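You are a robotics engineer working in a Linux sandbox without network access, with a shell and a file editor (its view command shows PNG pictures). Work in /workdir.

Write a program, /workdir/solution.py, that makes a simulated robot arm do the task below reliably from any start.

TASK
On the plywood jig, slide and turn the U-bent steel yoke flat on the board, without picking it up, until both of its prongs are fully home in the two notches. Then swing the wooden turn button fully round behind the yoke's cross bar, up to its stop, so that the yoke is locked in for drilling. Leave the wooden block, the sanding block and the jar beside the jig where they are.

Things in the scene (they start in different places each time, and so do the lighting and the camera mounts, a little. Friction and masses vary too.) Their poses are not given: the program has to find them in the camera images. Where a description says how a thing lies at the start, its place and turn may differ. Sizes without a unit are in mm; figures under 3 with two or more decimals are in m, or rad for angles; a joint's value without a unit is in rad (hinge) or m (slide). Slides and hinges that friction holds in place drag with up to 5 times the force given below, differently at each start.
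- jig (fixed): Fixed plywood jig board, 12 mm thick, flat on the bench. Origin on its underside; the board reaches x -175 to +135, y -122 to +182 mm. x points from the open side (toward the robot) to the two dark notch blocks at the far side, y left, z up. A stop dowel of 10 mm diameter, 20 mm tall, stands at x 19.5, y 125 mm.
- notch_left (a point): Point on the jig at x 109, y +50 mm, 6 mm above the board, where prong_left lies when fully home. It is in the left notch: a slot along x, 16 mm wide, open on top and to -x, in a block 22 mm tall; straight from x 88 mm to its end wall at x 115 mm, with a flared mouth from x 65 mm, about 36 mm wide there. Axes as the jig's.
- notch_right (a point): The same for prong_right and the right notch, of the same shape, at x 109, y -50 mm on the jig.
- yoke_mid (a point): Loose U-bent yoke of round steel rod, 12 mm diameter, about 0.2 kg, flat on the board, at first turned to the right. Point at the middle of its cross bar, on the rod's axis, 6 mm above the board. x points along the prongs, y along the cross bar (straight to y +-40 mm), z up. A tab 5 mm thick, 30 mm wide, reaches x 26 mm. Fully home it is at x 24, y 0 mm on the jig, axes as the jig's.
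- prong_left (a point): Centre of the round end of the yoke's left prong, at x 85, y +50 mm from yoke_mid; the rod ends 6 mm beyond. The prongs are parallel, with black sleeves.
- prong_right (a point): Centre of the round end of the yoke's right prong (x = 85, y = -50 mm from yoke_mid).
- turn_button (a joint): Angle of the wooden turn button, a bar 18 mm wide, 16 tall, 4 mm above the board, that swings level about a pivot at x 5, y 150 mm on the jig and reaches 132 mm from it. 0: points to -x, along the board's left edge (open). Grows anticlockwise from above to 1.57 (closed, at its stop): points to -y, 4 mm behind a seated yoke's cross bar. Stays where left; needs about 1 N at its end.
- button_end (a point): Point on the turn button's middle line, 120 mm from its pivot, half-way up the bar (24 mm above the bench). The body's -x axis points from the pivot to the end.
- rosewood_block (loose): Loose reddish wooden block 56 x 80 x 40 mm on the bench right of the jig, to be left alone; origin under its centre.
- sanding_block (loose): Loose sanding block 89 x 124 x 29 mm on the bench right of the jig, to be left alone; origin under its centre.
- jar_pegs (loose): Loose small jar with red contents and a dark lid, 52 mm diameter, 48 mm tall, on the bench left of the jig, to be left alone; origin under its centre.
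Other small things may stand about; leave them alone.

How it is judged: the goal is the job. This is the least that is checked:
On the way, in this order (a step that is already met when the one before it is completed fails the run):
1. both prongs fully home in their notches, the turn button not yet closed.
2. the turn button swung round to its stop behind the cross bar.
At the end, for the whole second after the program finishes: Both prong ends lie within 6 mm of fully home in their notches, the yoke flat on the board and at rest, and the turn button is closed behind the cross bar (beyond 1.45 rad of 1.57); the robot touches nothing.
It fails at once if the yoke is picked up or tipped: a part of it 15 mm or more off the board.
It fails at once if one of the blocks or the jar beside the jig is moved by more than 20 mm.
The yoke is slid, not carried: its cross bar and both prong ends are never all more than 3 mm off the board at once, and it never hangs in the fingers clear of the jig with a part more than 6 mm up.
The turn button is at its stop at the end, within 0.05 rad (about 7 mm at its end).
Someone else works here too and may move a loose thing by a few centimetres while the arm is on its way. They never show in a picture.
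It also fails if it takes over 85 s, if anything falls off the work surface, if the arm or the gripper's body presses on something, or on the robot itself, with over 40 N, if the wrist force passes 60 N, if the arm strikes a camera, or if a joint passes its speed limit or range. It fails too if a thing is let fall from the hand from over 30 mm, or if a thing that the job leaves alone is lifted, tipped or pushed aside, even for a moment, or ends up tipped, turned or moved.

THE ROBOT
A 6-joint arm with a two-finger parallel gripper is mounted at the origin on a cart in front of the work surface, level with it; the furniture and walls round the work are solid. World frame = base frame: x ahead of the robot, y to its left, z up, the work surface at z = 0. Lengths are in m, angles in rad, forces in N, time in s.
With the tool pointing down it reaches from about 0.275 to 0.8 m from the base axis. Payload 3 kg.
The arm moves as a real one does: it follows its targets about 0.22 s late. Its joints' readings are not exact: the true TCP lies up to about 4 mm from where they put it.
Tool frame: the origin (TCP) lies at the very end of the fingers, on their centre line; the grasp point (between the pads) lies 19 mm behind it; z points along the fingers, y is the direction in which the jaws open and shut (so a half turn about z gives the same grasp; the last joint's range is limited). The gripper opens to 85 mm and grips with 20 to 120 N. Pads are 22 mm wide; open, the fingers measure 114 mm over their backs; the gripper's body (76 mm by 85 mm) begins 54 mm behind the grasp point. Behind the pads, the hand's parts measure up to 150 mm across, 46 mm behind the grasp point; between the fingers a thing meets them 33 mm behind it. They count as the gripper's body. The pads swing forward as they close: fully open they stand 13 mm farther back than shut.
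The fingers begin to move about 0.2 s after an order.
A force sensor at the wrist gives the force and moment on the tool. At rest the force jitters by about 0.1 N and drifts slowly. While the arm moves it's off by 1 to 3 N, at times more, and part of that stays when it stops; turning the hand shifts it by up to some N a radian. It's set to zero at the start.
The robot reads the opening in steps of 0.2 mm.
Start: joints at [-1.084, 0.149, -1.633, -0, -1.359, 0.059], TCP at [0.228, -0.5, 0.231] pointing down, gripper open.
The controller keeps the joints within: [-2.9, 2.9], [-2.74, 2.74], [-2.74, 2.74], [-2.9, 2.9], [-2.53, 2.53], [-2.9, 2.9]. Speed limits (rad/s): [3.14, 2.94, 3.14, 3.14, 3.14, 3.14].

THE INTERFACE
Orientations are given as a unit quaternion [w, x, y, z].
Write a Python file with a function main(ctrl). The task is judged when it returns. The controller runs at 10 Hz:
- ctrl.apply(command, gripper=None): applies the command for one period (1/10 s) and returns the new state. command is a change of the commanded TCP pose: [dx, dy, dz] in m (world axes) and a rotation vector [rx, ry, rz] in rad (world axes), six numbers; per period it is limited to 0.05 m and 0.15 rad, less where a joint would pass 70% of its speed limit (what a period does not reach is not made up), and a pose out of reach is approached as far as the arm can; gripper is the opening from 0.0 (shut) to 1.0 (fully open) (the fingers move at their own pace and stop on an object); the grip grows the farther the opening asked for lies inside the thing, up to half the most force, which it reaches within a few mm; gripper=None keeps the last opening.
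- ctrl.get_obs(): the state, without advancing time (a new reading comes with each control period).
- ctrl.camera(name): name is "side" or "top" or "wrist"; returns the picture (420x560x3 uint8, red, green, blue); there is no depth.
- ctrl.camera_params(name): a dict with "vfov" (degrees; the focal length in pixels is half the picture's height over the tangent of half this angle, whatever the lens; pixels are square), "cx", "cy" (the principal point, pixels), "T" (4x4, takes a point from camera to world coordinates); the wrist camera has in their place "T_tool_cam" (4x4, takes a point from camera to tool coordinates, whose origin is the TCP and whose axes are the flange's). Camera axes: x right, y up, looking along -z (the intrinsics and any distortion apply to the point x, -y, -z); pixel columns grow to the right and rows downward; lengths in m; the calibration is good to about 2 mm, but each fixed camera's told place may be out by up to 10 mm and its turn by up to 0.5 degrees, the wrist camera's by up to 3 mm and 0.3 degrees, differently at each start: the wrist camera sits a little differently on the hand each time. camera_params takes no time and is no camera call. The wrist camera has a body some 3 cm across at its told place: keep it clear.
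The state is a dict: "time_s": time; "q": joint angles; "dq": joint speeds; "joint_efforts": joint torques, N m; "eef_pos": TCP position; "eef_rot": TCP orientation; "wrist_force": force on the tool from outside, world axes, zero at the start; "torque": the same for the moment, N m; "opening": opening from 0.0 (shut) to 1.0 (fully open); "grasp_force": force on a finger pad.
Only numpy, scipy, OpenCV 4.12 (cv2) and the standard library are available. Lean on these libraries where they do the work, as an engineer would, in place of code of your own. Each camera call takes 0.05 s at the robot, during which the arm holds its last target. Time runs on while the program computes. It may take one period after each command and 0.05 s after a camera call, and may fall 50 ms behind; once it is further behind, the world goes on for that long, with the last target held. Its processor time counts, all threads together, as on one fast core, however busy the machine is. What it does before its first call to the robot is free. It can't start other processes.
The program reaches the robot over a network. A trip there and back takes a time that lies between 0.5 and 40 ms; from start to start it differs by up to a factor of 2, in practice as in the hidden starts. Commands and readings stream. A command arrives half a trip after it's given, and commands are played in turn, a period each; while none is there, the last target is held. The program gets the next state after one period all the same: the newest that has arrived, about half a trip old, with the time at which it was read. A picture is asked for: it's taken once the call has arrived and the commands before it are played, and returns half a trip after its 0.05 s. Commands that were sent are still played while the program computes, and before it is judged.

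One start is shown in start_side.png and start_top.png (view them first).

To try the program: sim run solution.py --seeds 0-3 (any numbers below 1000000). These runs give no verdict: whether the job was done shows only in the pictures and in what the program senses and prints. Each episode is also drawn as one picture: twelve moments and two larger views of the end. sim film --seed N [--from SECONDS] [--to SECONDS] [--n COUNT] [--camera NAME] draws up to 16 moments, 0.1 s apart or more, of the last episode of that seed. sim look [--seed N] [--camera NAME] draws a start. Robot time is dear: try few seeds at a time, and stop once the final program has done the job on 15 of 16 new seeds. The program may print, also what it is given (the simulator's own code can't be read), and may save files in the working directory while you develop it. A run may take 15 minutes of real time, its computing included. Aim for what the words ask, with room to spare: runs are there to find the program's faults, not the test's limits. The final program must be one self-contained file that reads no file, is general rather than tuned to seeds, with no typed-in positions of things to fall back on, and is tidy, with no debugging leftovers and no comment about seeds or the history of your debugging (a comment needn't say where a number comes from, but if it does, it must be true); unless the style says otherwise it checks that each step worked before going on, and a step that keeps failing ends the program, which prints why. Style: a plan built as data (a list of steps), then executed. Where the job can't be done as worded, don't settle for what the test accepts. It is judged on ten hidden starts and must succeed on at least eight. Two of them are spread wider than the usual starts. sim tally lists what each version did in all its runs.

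View /workdir/start_side.png

View /workdir/start_top.png

```bash
cd /workdir; ls -la; sim --help; python3 -V; nproc
```

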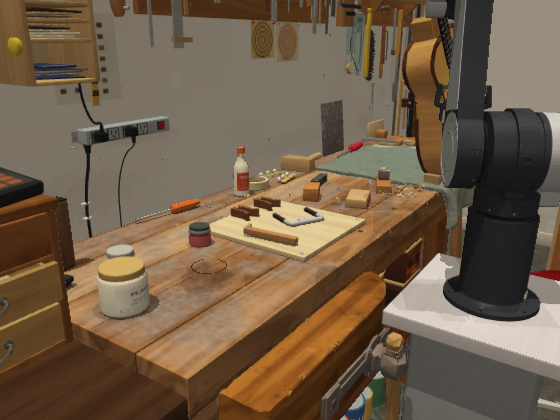

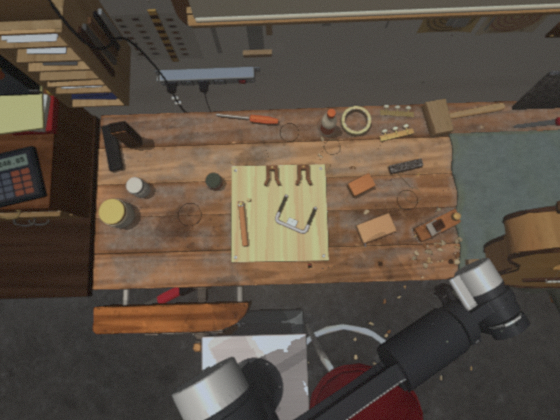

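```text
total 684
drwxr-xr-x  3 agent agent   4096 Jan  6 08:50 .
drwxr-xr-x 23 root  root    4096 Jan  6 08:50 ..
drwxr-xr-x  2 agent agent   4096 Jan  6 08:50 pics
-rw-r--r--  1 agent agent 327334 Jan  1  1970 start_side.png
-rw-r--r--  1 agent agent 358765 Jan  1  1970 start_top.png
usage: sim [-h] {run,look,film,tally} ...

positional arguments:
  {run,look,film,tally}

options:
  -h, --help            show this help message and exit
Python 3.13.15
4
```

```bash
cd /workdir; for c in run look film tally; do sim $c --help; done; ls pics; sim tally
cat > probe.py <<'E'
import numpy as np, cv2
def main(ctrl):
    np.set_printoptions(precision=4,suppress=True)
    print(ctrl.get_obs())
    for n in ("side","top","wrist"):
        print(n, ctrl.camera_params(n))
E
python3 -c "
import cv2
a=cv2.imread('start_top.png');cv2.imwrite('z.png',cv2.resize(a[130:290,180:420],None,fx=5,fy=5,interpolation=cv2.INTER_CUBIC))"
```

View /workdir/z.png

```text
usage: sim run [-h] [--seeds SEEDS] [--film] program

positional arguments:
  program

options:
  -h, --help     show this help message and exit
  --seeds SEEDS
  --film
usage: sim look [-h] [--seed SEED] [--camera CAMERA]

options:
  -h, --help       show this help message and exit
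  --seed SEED
  --camera CAMERA
usage: sim film [-h] [--seed SEED] [--from START] [--to STOP] [--n N]
                [--camera CAMERA]

options:
  -h, --help       show this help message and exit
  --seed SEED
  --from START
  --to STOP
  --n N
  --camera CAMERA
usage: sim tally [-h] [program]

positional arguments:
  program

options:
  -h, --help  show this help message and exit
no runs yet
```

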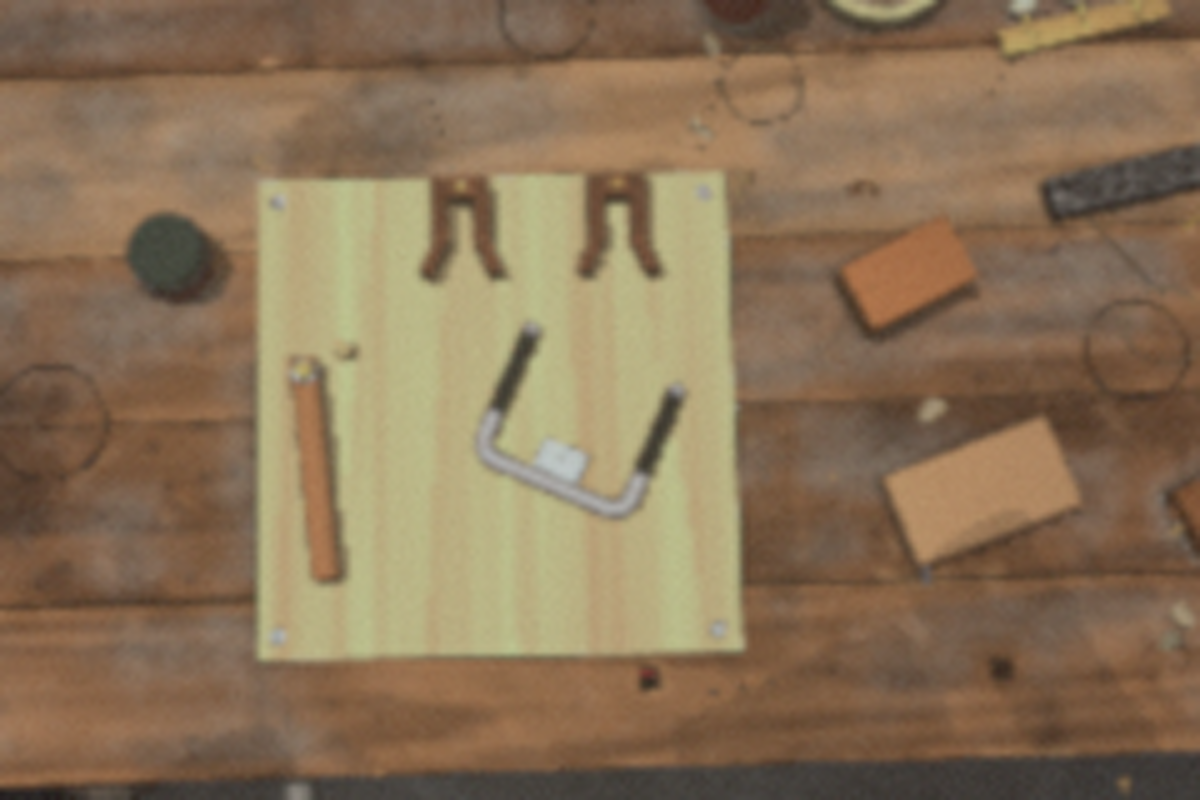

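```bash
cd /workdir; sim run probe.py --seeds 0; for s in 1 2 3 4 5 6; do sim look --seed $s --camera top; done; sim look --seed 1 --camera wrist; ls pics
```

```text
seed 0: ran (1.3 s)
  peaks (forces smoothed over 0.04 s; joint_speed as a share of its limit): {'wrist_N': 0.02, 'joint_speed': 0.0}
  printed:
    {'time_s': 0.0, 'q': array([-1.0841,  0.1496, -1.6335,  0.0001, -1.3595,  0.0589]), 'dq': array([ 0.0009, -0.0005, -0.002 , -0.0007, -0.0013, -0.0003]), 'joint_efforts': array([  0.0248, -25.3186,  25.3665,  -0.7169,  -0.0068,   0.012 ]), 'eef_pos': array([ 0.2281, -0.5002,  0.2308]), 'eef_rot': array([-0.0003,  0.8411, -0.5409, -0.0004]), 'wrist_force': array([0., 0., 0.]), 'torque': array([-0.0001, -0.0009,  0.0005]), 'grasp_force': 0.0, 'opening': 0.9997189695550351}
    side {'vfov': 44.86972188256394, 'cx': 279.42890155450544, 'cy': 213.67501548074833, 'T': array([[-0.8244,  0.1712, -0.5395, -0.1819],
           [-0.5659, -0.2726,  0.7781,  0.9289],
           [-0.0138,  0.9468,  0.3216,  0.4694],
           [ 0.    ,  0.    ,  0.    ,  1.    ]])}
    top {'vfov': 52.470735096053126, 'cx': 277.2442924456703, 'cy': 201.59245286422902, 'T': array([[-0.0003,  0.9833, -0.1822,  0.32  ],
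           [-1.    ,  0.0001,  0.002 , -0.0802],
           [ 0.002 ,  0.1822,  0.9833,  1.3424],
           [ 0.    ,  0.    ,  0.    ,  1.    ]])}
    wrist {'vfov': 55.91028166930192, 'cx': 278.0052896773638, 'cy': 205.33940883480884, 'T_tool_cam': array([[ 0.0003,  0.9582,  0.286 ,  0.0724],
           [ 1.    , -0.0003,  0.0001,  0.0068],
           [ 0.0002,  0.286 , -0.9582, -0.1431],
           [ 0.    ,  0.    ,  0.    ,  1.    ]])}
1 run
picture: /workdir/pics/look_1.png
picture: /workdir/pics/look_2.png
picture: /workdir/pics/look_3.png
picture: /workdir/pics/look_4.png
picture: /workdir/pics/look_5.png
picture: /workdir/pics/look_6.png
picture: /workdir/pics/look_7.png
look_1.png
look_2.png
look_3.png
look_4.png
look_5.png
look_6.png
look_7.png
```

```bash
cd /workdir; python3 -c "
import cv2,numpy as np
I=[cv2.imread(f'pics/look_{i}.png') for i in range(1,8)];print([i.shape for i in I])
cv2.imwrite('z.png',np.vstack([np.hstack(I[:3]),np.hstack(I[3:6])]))"
```

View /workdir/z.png

View /workdir/pics/look_7.png

```text
[(420, 560, 3), (420, 560, 3), (420, 560, 3), (420, 560, 3), (420, 560, 3), (420, 560, 3), (420, 560, 3)]
```

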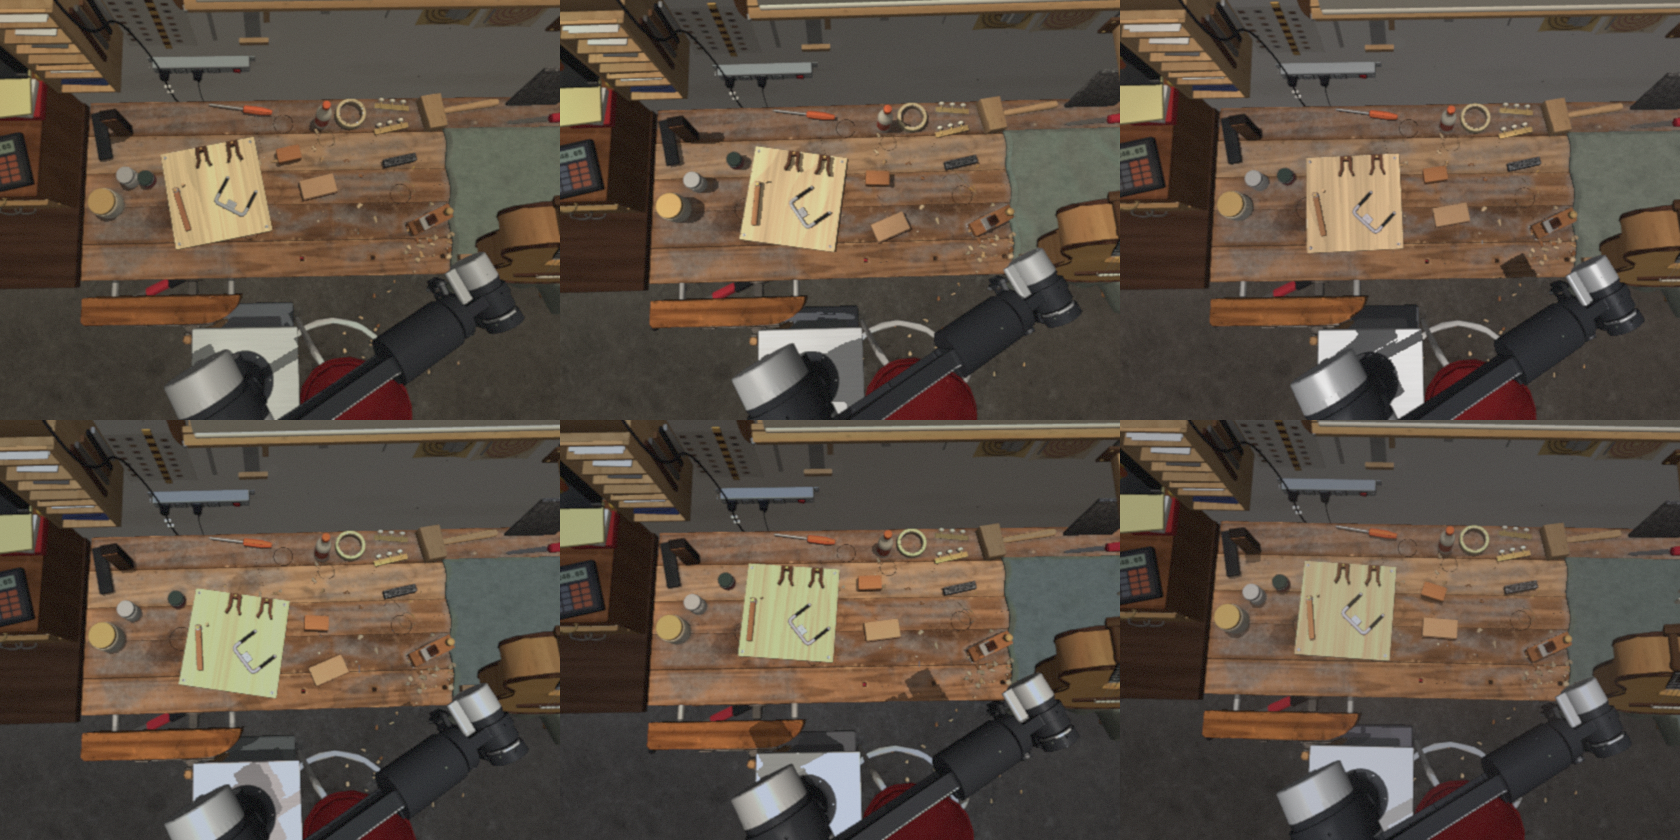

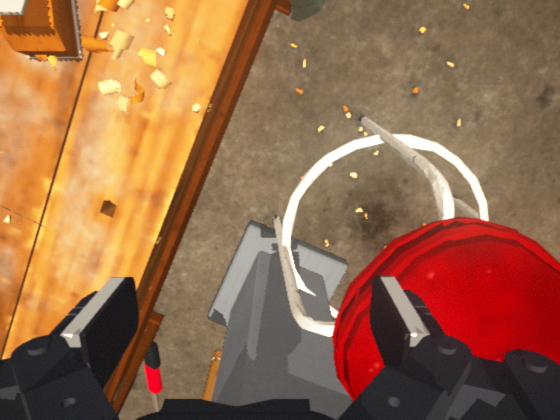

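```bash
cd /workdir; mkdir -p d; cat > probe.py <<'E'
import numpy as np, cv2, pickle
from scipy.spatial.transform import Rotation as Rot
def down(y): return Rot.from_euler('z',y)*Rot.from_euler('x',np.pi)
def proj(P,T,p):
    f=210/np.tan(np.radians(p['vfov'])/2); c=(P-T[:3,3])@T[:3,:3]
    return np.stack([p['cx']+f*c[...,0]/-c[...,2],p['cy']-f*c[...,1]/-c[...,2]],-1)
def main(ctrl):
    np.set_printoptions(precision=4,suppress=True,linewidth=200)
    o=ctrl.get_obs(); S=dict(p=o['eef_pos'].copy(),r=Rot.from_quat(np.roll(o['eef_rot'],-1)))
    data=[]
    def snap(n):
        data.append((n,ctrl.camera(n),ctrl.camera_params(n),ctrl.get_obs())); return data[-1]
    def go(p,y,v=0.25,g=None):
        d=np.array(p)-S['p']; r=(down(y)*S['r'].inv()).as_rotvec()
        n=int(max(np.linalg.norm(d)/v,np.linalg.norm(r)/0.9)*15)+3
        s=np.diff(0.5-0.5*np.cos(np.linspace(0,np.pi,n+1)))
        for k in s: ctrl.apply(np.r_[d*k,r*k],g)
        S['p']=np.array(p,float);S['r']=down(y)
        for i in range(8):
            o=ctrl.apply(np.zeros(6),g)
            if i in(2,4,7):print('  settle',i,(o['eef_pos']-S['p'])*1000,o['wrist_force'],o['opening'])
    _,im,p,_=snap('top'); snap('side')
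    X,Y=np.meshgrid(np.arange(.3,.85,.002),np.arange(-.4,.45,.002),indexing='ij')
    uv=proj(np.stack([X,Y,X*0+.012],-1),p['T'],p).astype('f4')
    g=cv2.remap(im,uv[...,0],uv[...,1],1)[...,1].astype('f4')
    b=cv2.blur(g,(150,150),borderType=cv2.BORDER_CONSTANT); i=np.unravel_index(b.argmax(),b.shape); c=np.array([X[i],Y[i]]); print(c)
    go([c[0]-.02,c[1],.27],0); snap('wrist')
    go([c[0]-.02,c[1]-.03,.17],0); snap('wrist')
    go([c[0],c[1]-.05,.17],np.pi/2); snap('wrist')
    go([c[0]-.04,c[1]-.05,.09],1.0,g=.6); snap('wrist')
    go([c[0]-.04,c[1]-.05,.05],1.0,g=.6); snap('wrist')
    go([c[0]-.1,c[1]+.04,.05],1.0,g=.38); snap('wrist')
    go([c[0]-.1,c[1]+.04,.021],1.0)
    f0=ctrl.get_obs()['wrist_force'].copy()
    for i in range(50):
        o=ctrl.apply([0,0,-.0005,0,0,0]); S['p'][2]-=.0005
        print(round(S['p'][2]*1000,2),o['eef_pos']*1000,o['wrist_force']-f0)
        if o['wrist_force'][2]-f0[2]>4: break
    for i in range(6):
        o=ctrl.apply(np.zeros(6)); print(round(S['p'][2]*1000,2),o['eef_pos']*1000,o['wrist_force']-f0)
    snap('wrist')
    for i in range(8):
        o=ctrl.apply([0,0,.0003,0,0,0]); S['p'][2]+=.0003;print(round(S['p'][2]*1000,2),o['eef_pos']*1000,o['wrist_force']-f0)
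    go([c[0]-.1,c[1]+.04,.1],1.0,g=0); snap('wrist')
    pickle.dump(data,open('d/p0.pkl','wb'))
E
sim run probe.py --seeds 1; python3 -c "
import pickle,cv2,numpy as np
D=pickle.load(open('d/p0.pkl','rb'));I=[d[1][...,::-1] for d in D[1:]]
cv2.imwrite('z.png',np.vstack([np.hstack(I[i:i+3]) for i in (0,3,6)]))"
```

View /workdir/z.png

```text
seed 1: ran (24.08 s)
  peaks (forces smoothed over 0.04 s; joint_speed as a share of its limit): {'wrist_N': 25.34, 'joint_speed': 0.27}
  printed:
    [0.562 0.096]
      settle 2 [-0.218  -0.5983  0.4568] [0.2368 0.5218 0.1071] 0.9997189695550351
      settle 4 [-0.0061 -0.2954  0.5746] [0.1432 0.576  0.0544] 0.9997189695550351
      settle 7 [ 0.0437 -0.1625  0.5377] [0.1983 0.5489 0.1928] 0.9997189695550351
      settle 2 [0.1724 0.3311 2.1093] [ 0.5107  0.3608 -0.205 ] 0.9997189695550351
      settle 4 [0.2743 0.0107 1.1242] [0.184  0.4295 0.2132] 0.9997189695550351
      settle 7 [ 0.1315 -0.1176  0.6392] [0.4448 0.789  0.1529] 0.9997189695550351
      settle 2 [-0.0852 -0.5354 -0.0351] [-0.0354  0.7907  0.0621] 0.9997189695550351
      settle 4 [ 0.0835 -0.5459  0.3696] [-0.2295  0.924  -0.0272] 0.9997189695550351
      settle 7 [ 0.1517 -0.5335  0.5386] [-0.1729  0.9326 -0.0934] 0.9997189695550351
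      settle 2 [ 0.6937 -2.7796  0.2873] [0.2759 0.4994 0.0523] 0.6003747072599531
      settle 4 [ 0.426  -0.8921  0.7331] [-0.1715  0.8819  0.3689] 0.6003747072599531
      settle 7 [ 0.1817 -0.413   0.6116] [-0.1772  0.9823  0.2442] 0.6003747072599531
      settle 2 [-0.0571 -0.0272  1.8388] [-0.0972  0.9014 -0.3946] 0.6003747072599531
      settle 4 [0.2516 0.025  1.0726] [ 0.0398  1.1465 -0.0941] 0.6003747072599531
      settle 7 [0.0785 0.0074 0.6069] [0.0703 1.1431 0.0439] 0.6003747072599531
      settle 2 [ 0.8803 -0.9938  0.5191] [-0.0713  0.7113  0.0202] 0.380327868852459
      settle 4 [ 0.2389 -0.3538  0.4545] [-0.1515  0.765  -0.246 ] 0.380327868852459
      settle 7 [ 0.0625 -0.1471  0.5122] [-0.209   0.885  -0.0435] 0.380327868852459
      settle 2 [-0.1548 -0.0915  1.8086] [-0.0816  1.2397  0.1925] 0.380327868852459
      settle 4 [ 0.3591 -0.3016  1.0982] [-0.0514  0.957   0.2809] 0.380327868852459
      settle 7 [ 0.2538 -0.3495  0.7111] [-0.0518  1.0525  0.0322] 0.380327868852459
    20.5 [462.2129 135.6443  21.637 ] [-0.1156 -0.1328 -0.1331]
    20.0 [462.2159 135.6365  21.4815] [-0.0706 -0.0745  0.2111]
    19.5 [462.214  135.6395  21.1241] [-0.0372  0.142   0.1714]
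    19.0 [462.1835 135.627   20.6683] [-0.175  -0.0056 -0.011 ]
    18.5 [462.1677 135.6262  20.1605] [-0.0634  0.4053 -0.0339]
    18.0 [462.1638 135.6359  19.6836] [0.0263 0.3026 0.1833]
    17.5 [462.1706 135.6218  19.1903] [0.1634 0.1471 0.1603]
    17.0 [462.1918 135.6287  18.7065] [-0.0847  0.1861  0.0484]
    16.5 [462.1789 135.6173  18.1934] [ 0.0686 -0.1423  0.0646]
    16.0 [462.1607 135.6381  17.6882] [ 0.1042 -0.0898  0.4063]
    15.5 [462.1755 135.6238  17.1923] [ 0.199  -0.1076  0.2508]
    15.0 [462.1809 135.637   16.7035] [-0.1009 -0.0454  0.4301]
    14.5 [462.178  135.6206  16.1939] [-0.2428 -0.1757  0.3504]
    14.0 [462.1654 135.6378  15.6943] [ 0.0817 -0.2729  0.2378]
    13.5 [462.1698 135.6277  15.1957] [-0.0839 -0.2743  0.1812]
    13.0 [462.1779 135.6222  14.6882] [-0.0026 -0.0468  0.1077]
    12.5 [462.169  135.63    14.1953] [ 0.0639 -0.4478  0.102 ]
    12.0 [462.1601 135.6409  13.683 ] [-0.0446 -0.4668  0.0148]
    11.5 [462.1989 135.6497  13.21  ] [ 0.0644 -0.5755  0.0063]
    11.0 [462.1791 135.6225  12.6929] [ 0.2611 -0.2086  0.1413]
    10.5 [462.1802 135.6377  12.1983] [ 0.0586 -0.1874 -0.0778]
    10.0 [462.1585 135.6399  11.6881] [ 0.241  -0.2559 -0.02  ]
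    9.5 [462.161  135.6216  11.1872] [ 0.0299 -0.6222 -0.0391]
    9.0 [462.183  135.6248  10.9475] [-2.0805 -0.7535 12.9469]
    9.0 [462.1832 135.6351  10.9136] [-2.547  -0.6297 17.722 ]
    9.0 [462.1942 135.6117  10.9081] [-2.8225 -0.5791 21.5429]
    9.0 [462.1795 135.6287  10.8848] [-3.0095 -0.4935 22.9071]
    9.0 [462.2074 135.6215  10.887 ] [-5.1734 -1.434  24.8933]
    9.0 [462.2087 135.647   10.8915] [-5.1583 -1.4189 24.801 ]
    9.0 [462.2194 135.6327  10.8931] [-5.1039 -1.4339 24.7239]
    9.3 [462.2168 135.6333  10.8973] [-5.0106 -1.3766 24.7949]
    9.6 [462.2132 135.6288  10.8919] [-4.9793 -1.3269 24.7356]
    9.9 [462.219  135.6282  10.9065] [-5.1308 -1.3404 24.751 ]
    10.2 [462.2152 135.6306  10.8973] [-4.9917 -1.3563 24.6745]
    10.5 [462.2276 135.6319  10.9033] [-5.0647 -1.4314 24.8493]
    10.8 [462.2256 135.6333  10.9018] [-5.1133 -1.4338 24.7738]
    11.1 [462.2167 135.6331  10.8921] [-5.1459 -1.3978 24.7271]
    11.4 [462.2448 135.6429  10.9109] [-5.1187 -1.4538 24.7763]
      settle 2 [-0.1217 -0.4618 -1.6085] [ 0.1466  0.9527 -0.0263] 0.0
      settle 4 [-0.1614 -0.4743 -0.2748] [-0.0634  0.9326 -0.0603] 0.0
      settle 7 [-0.081  -0.0292  0.3504] [-0.0673  0.9664 -0.0411] 0.0
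seed 1 drawn, picture: /workdir/pics/film_2_1.png
1 run
```

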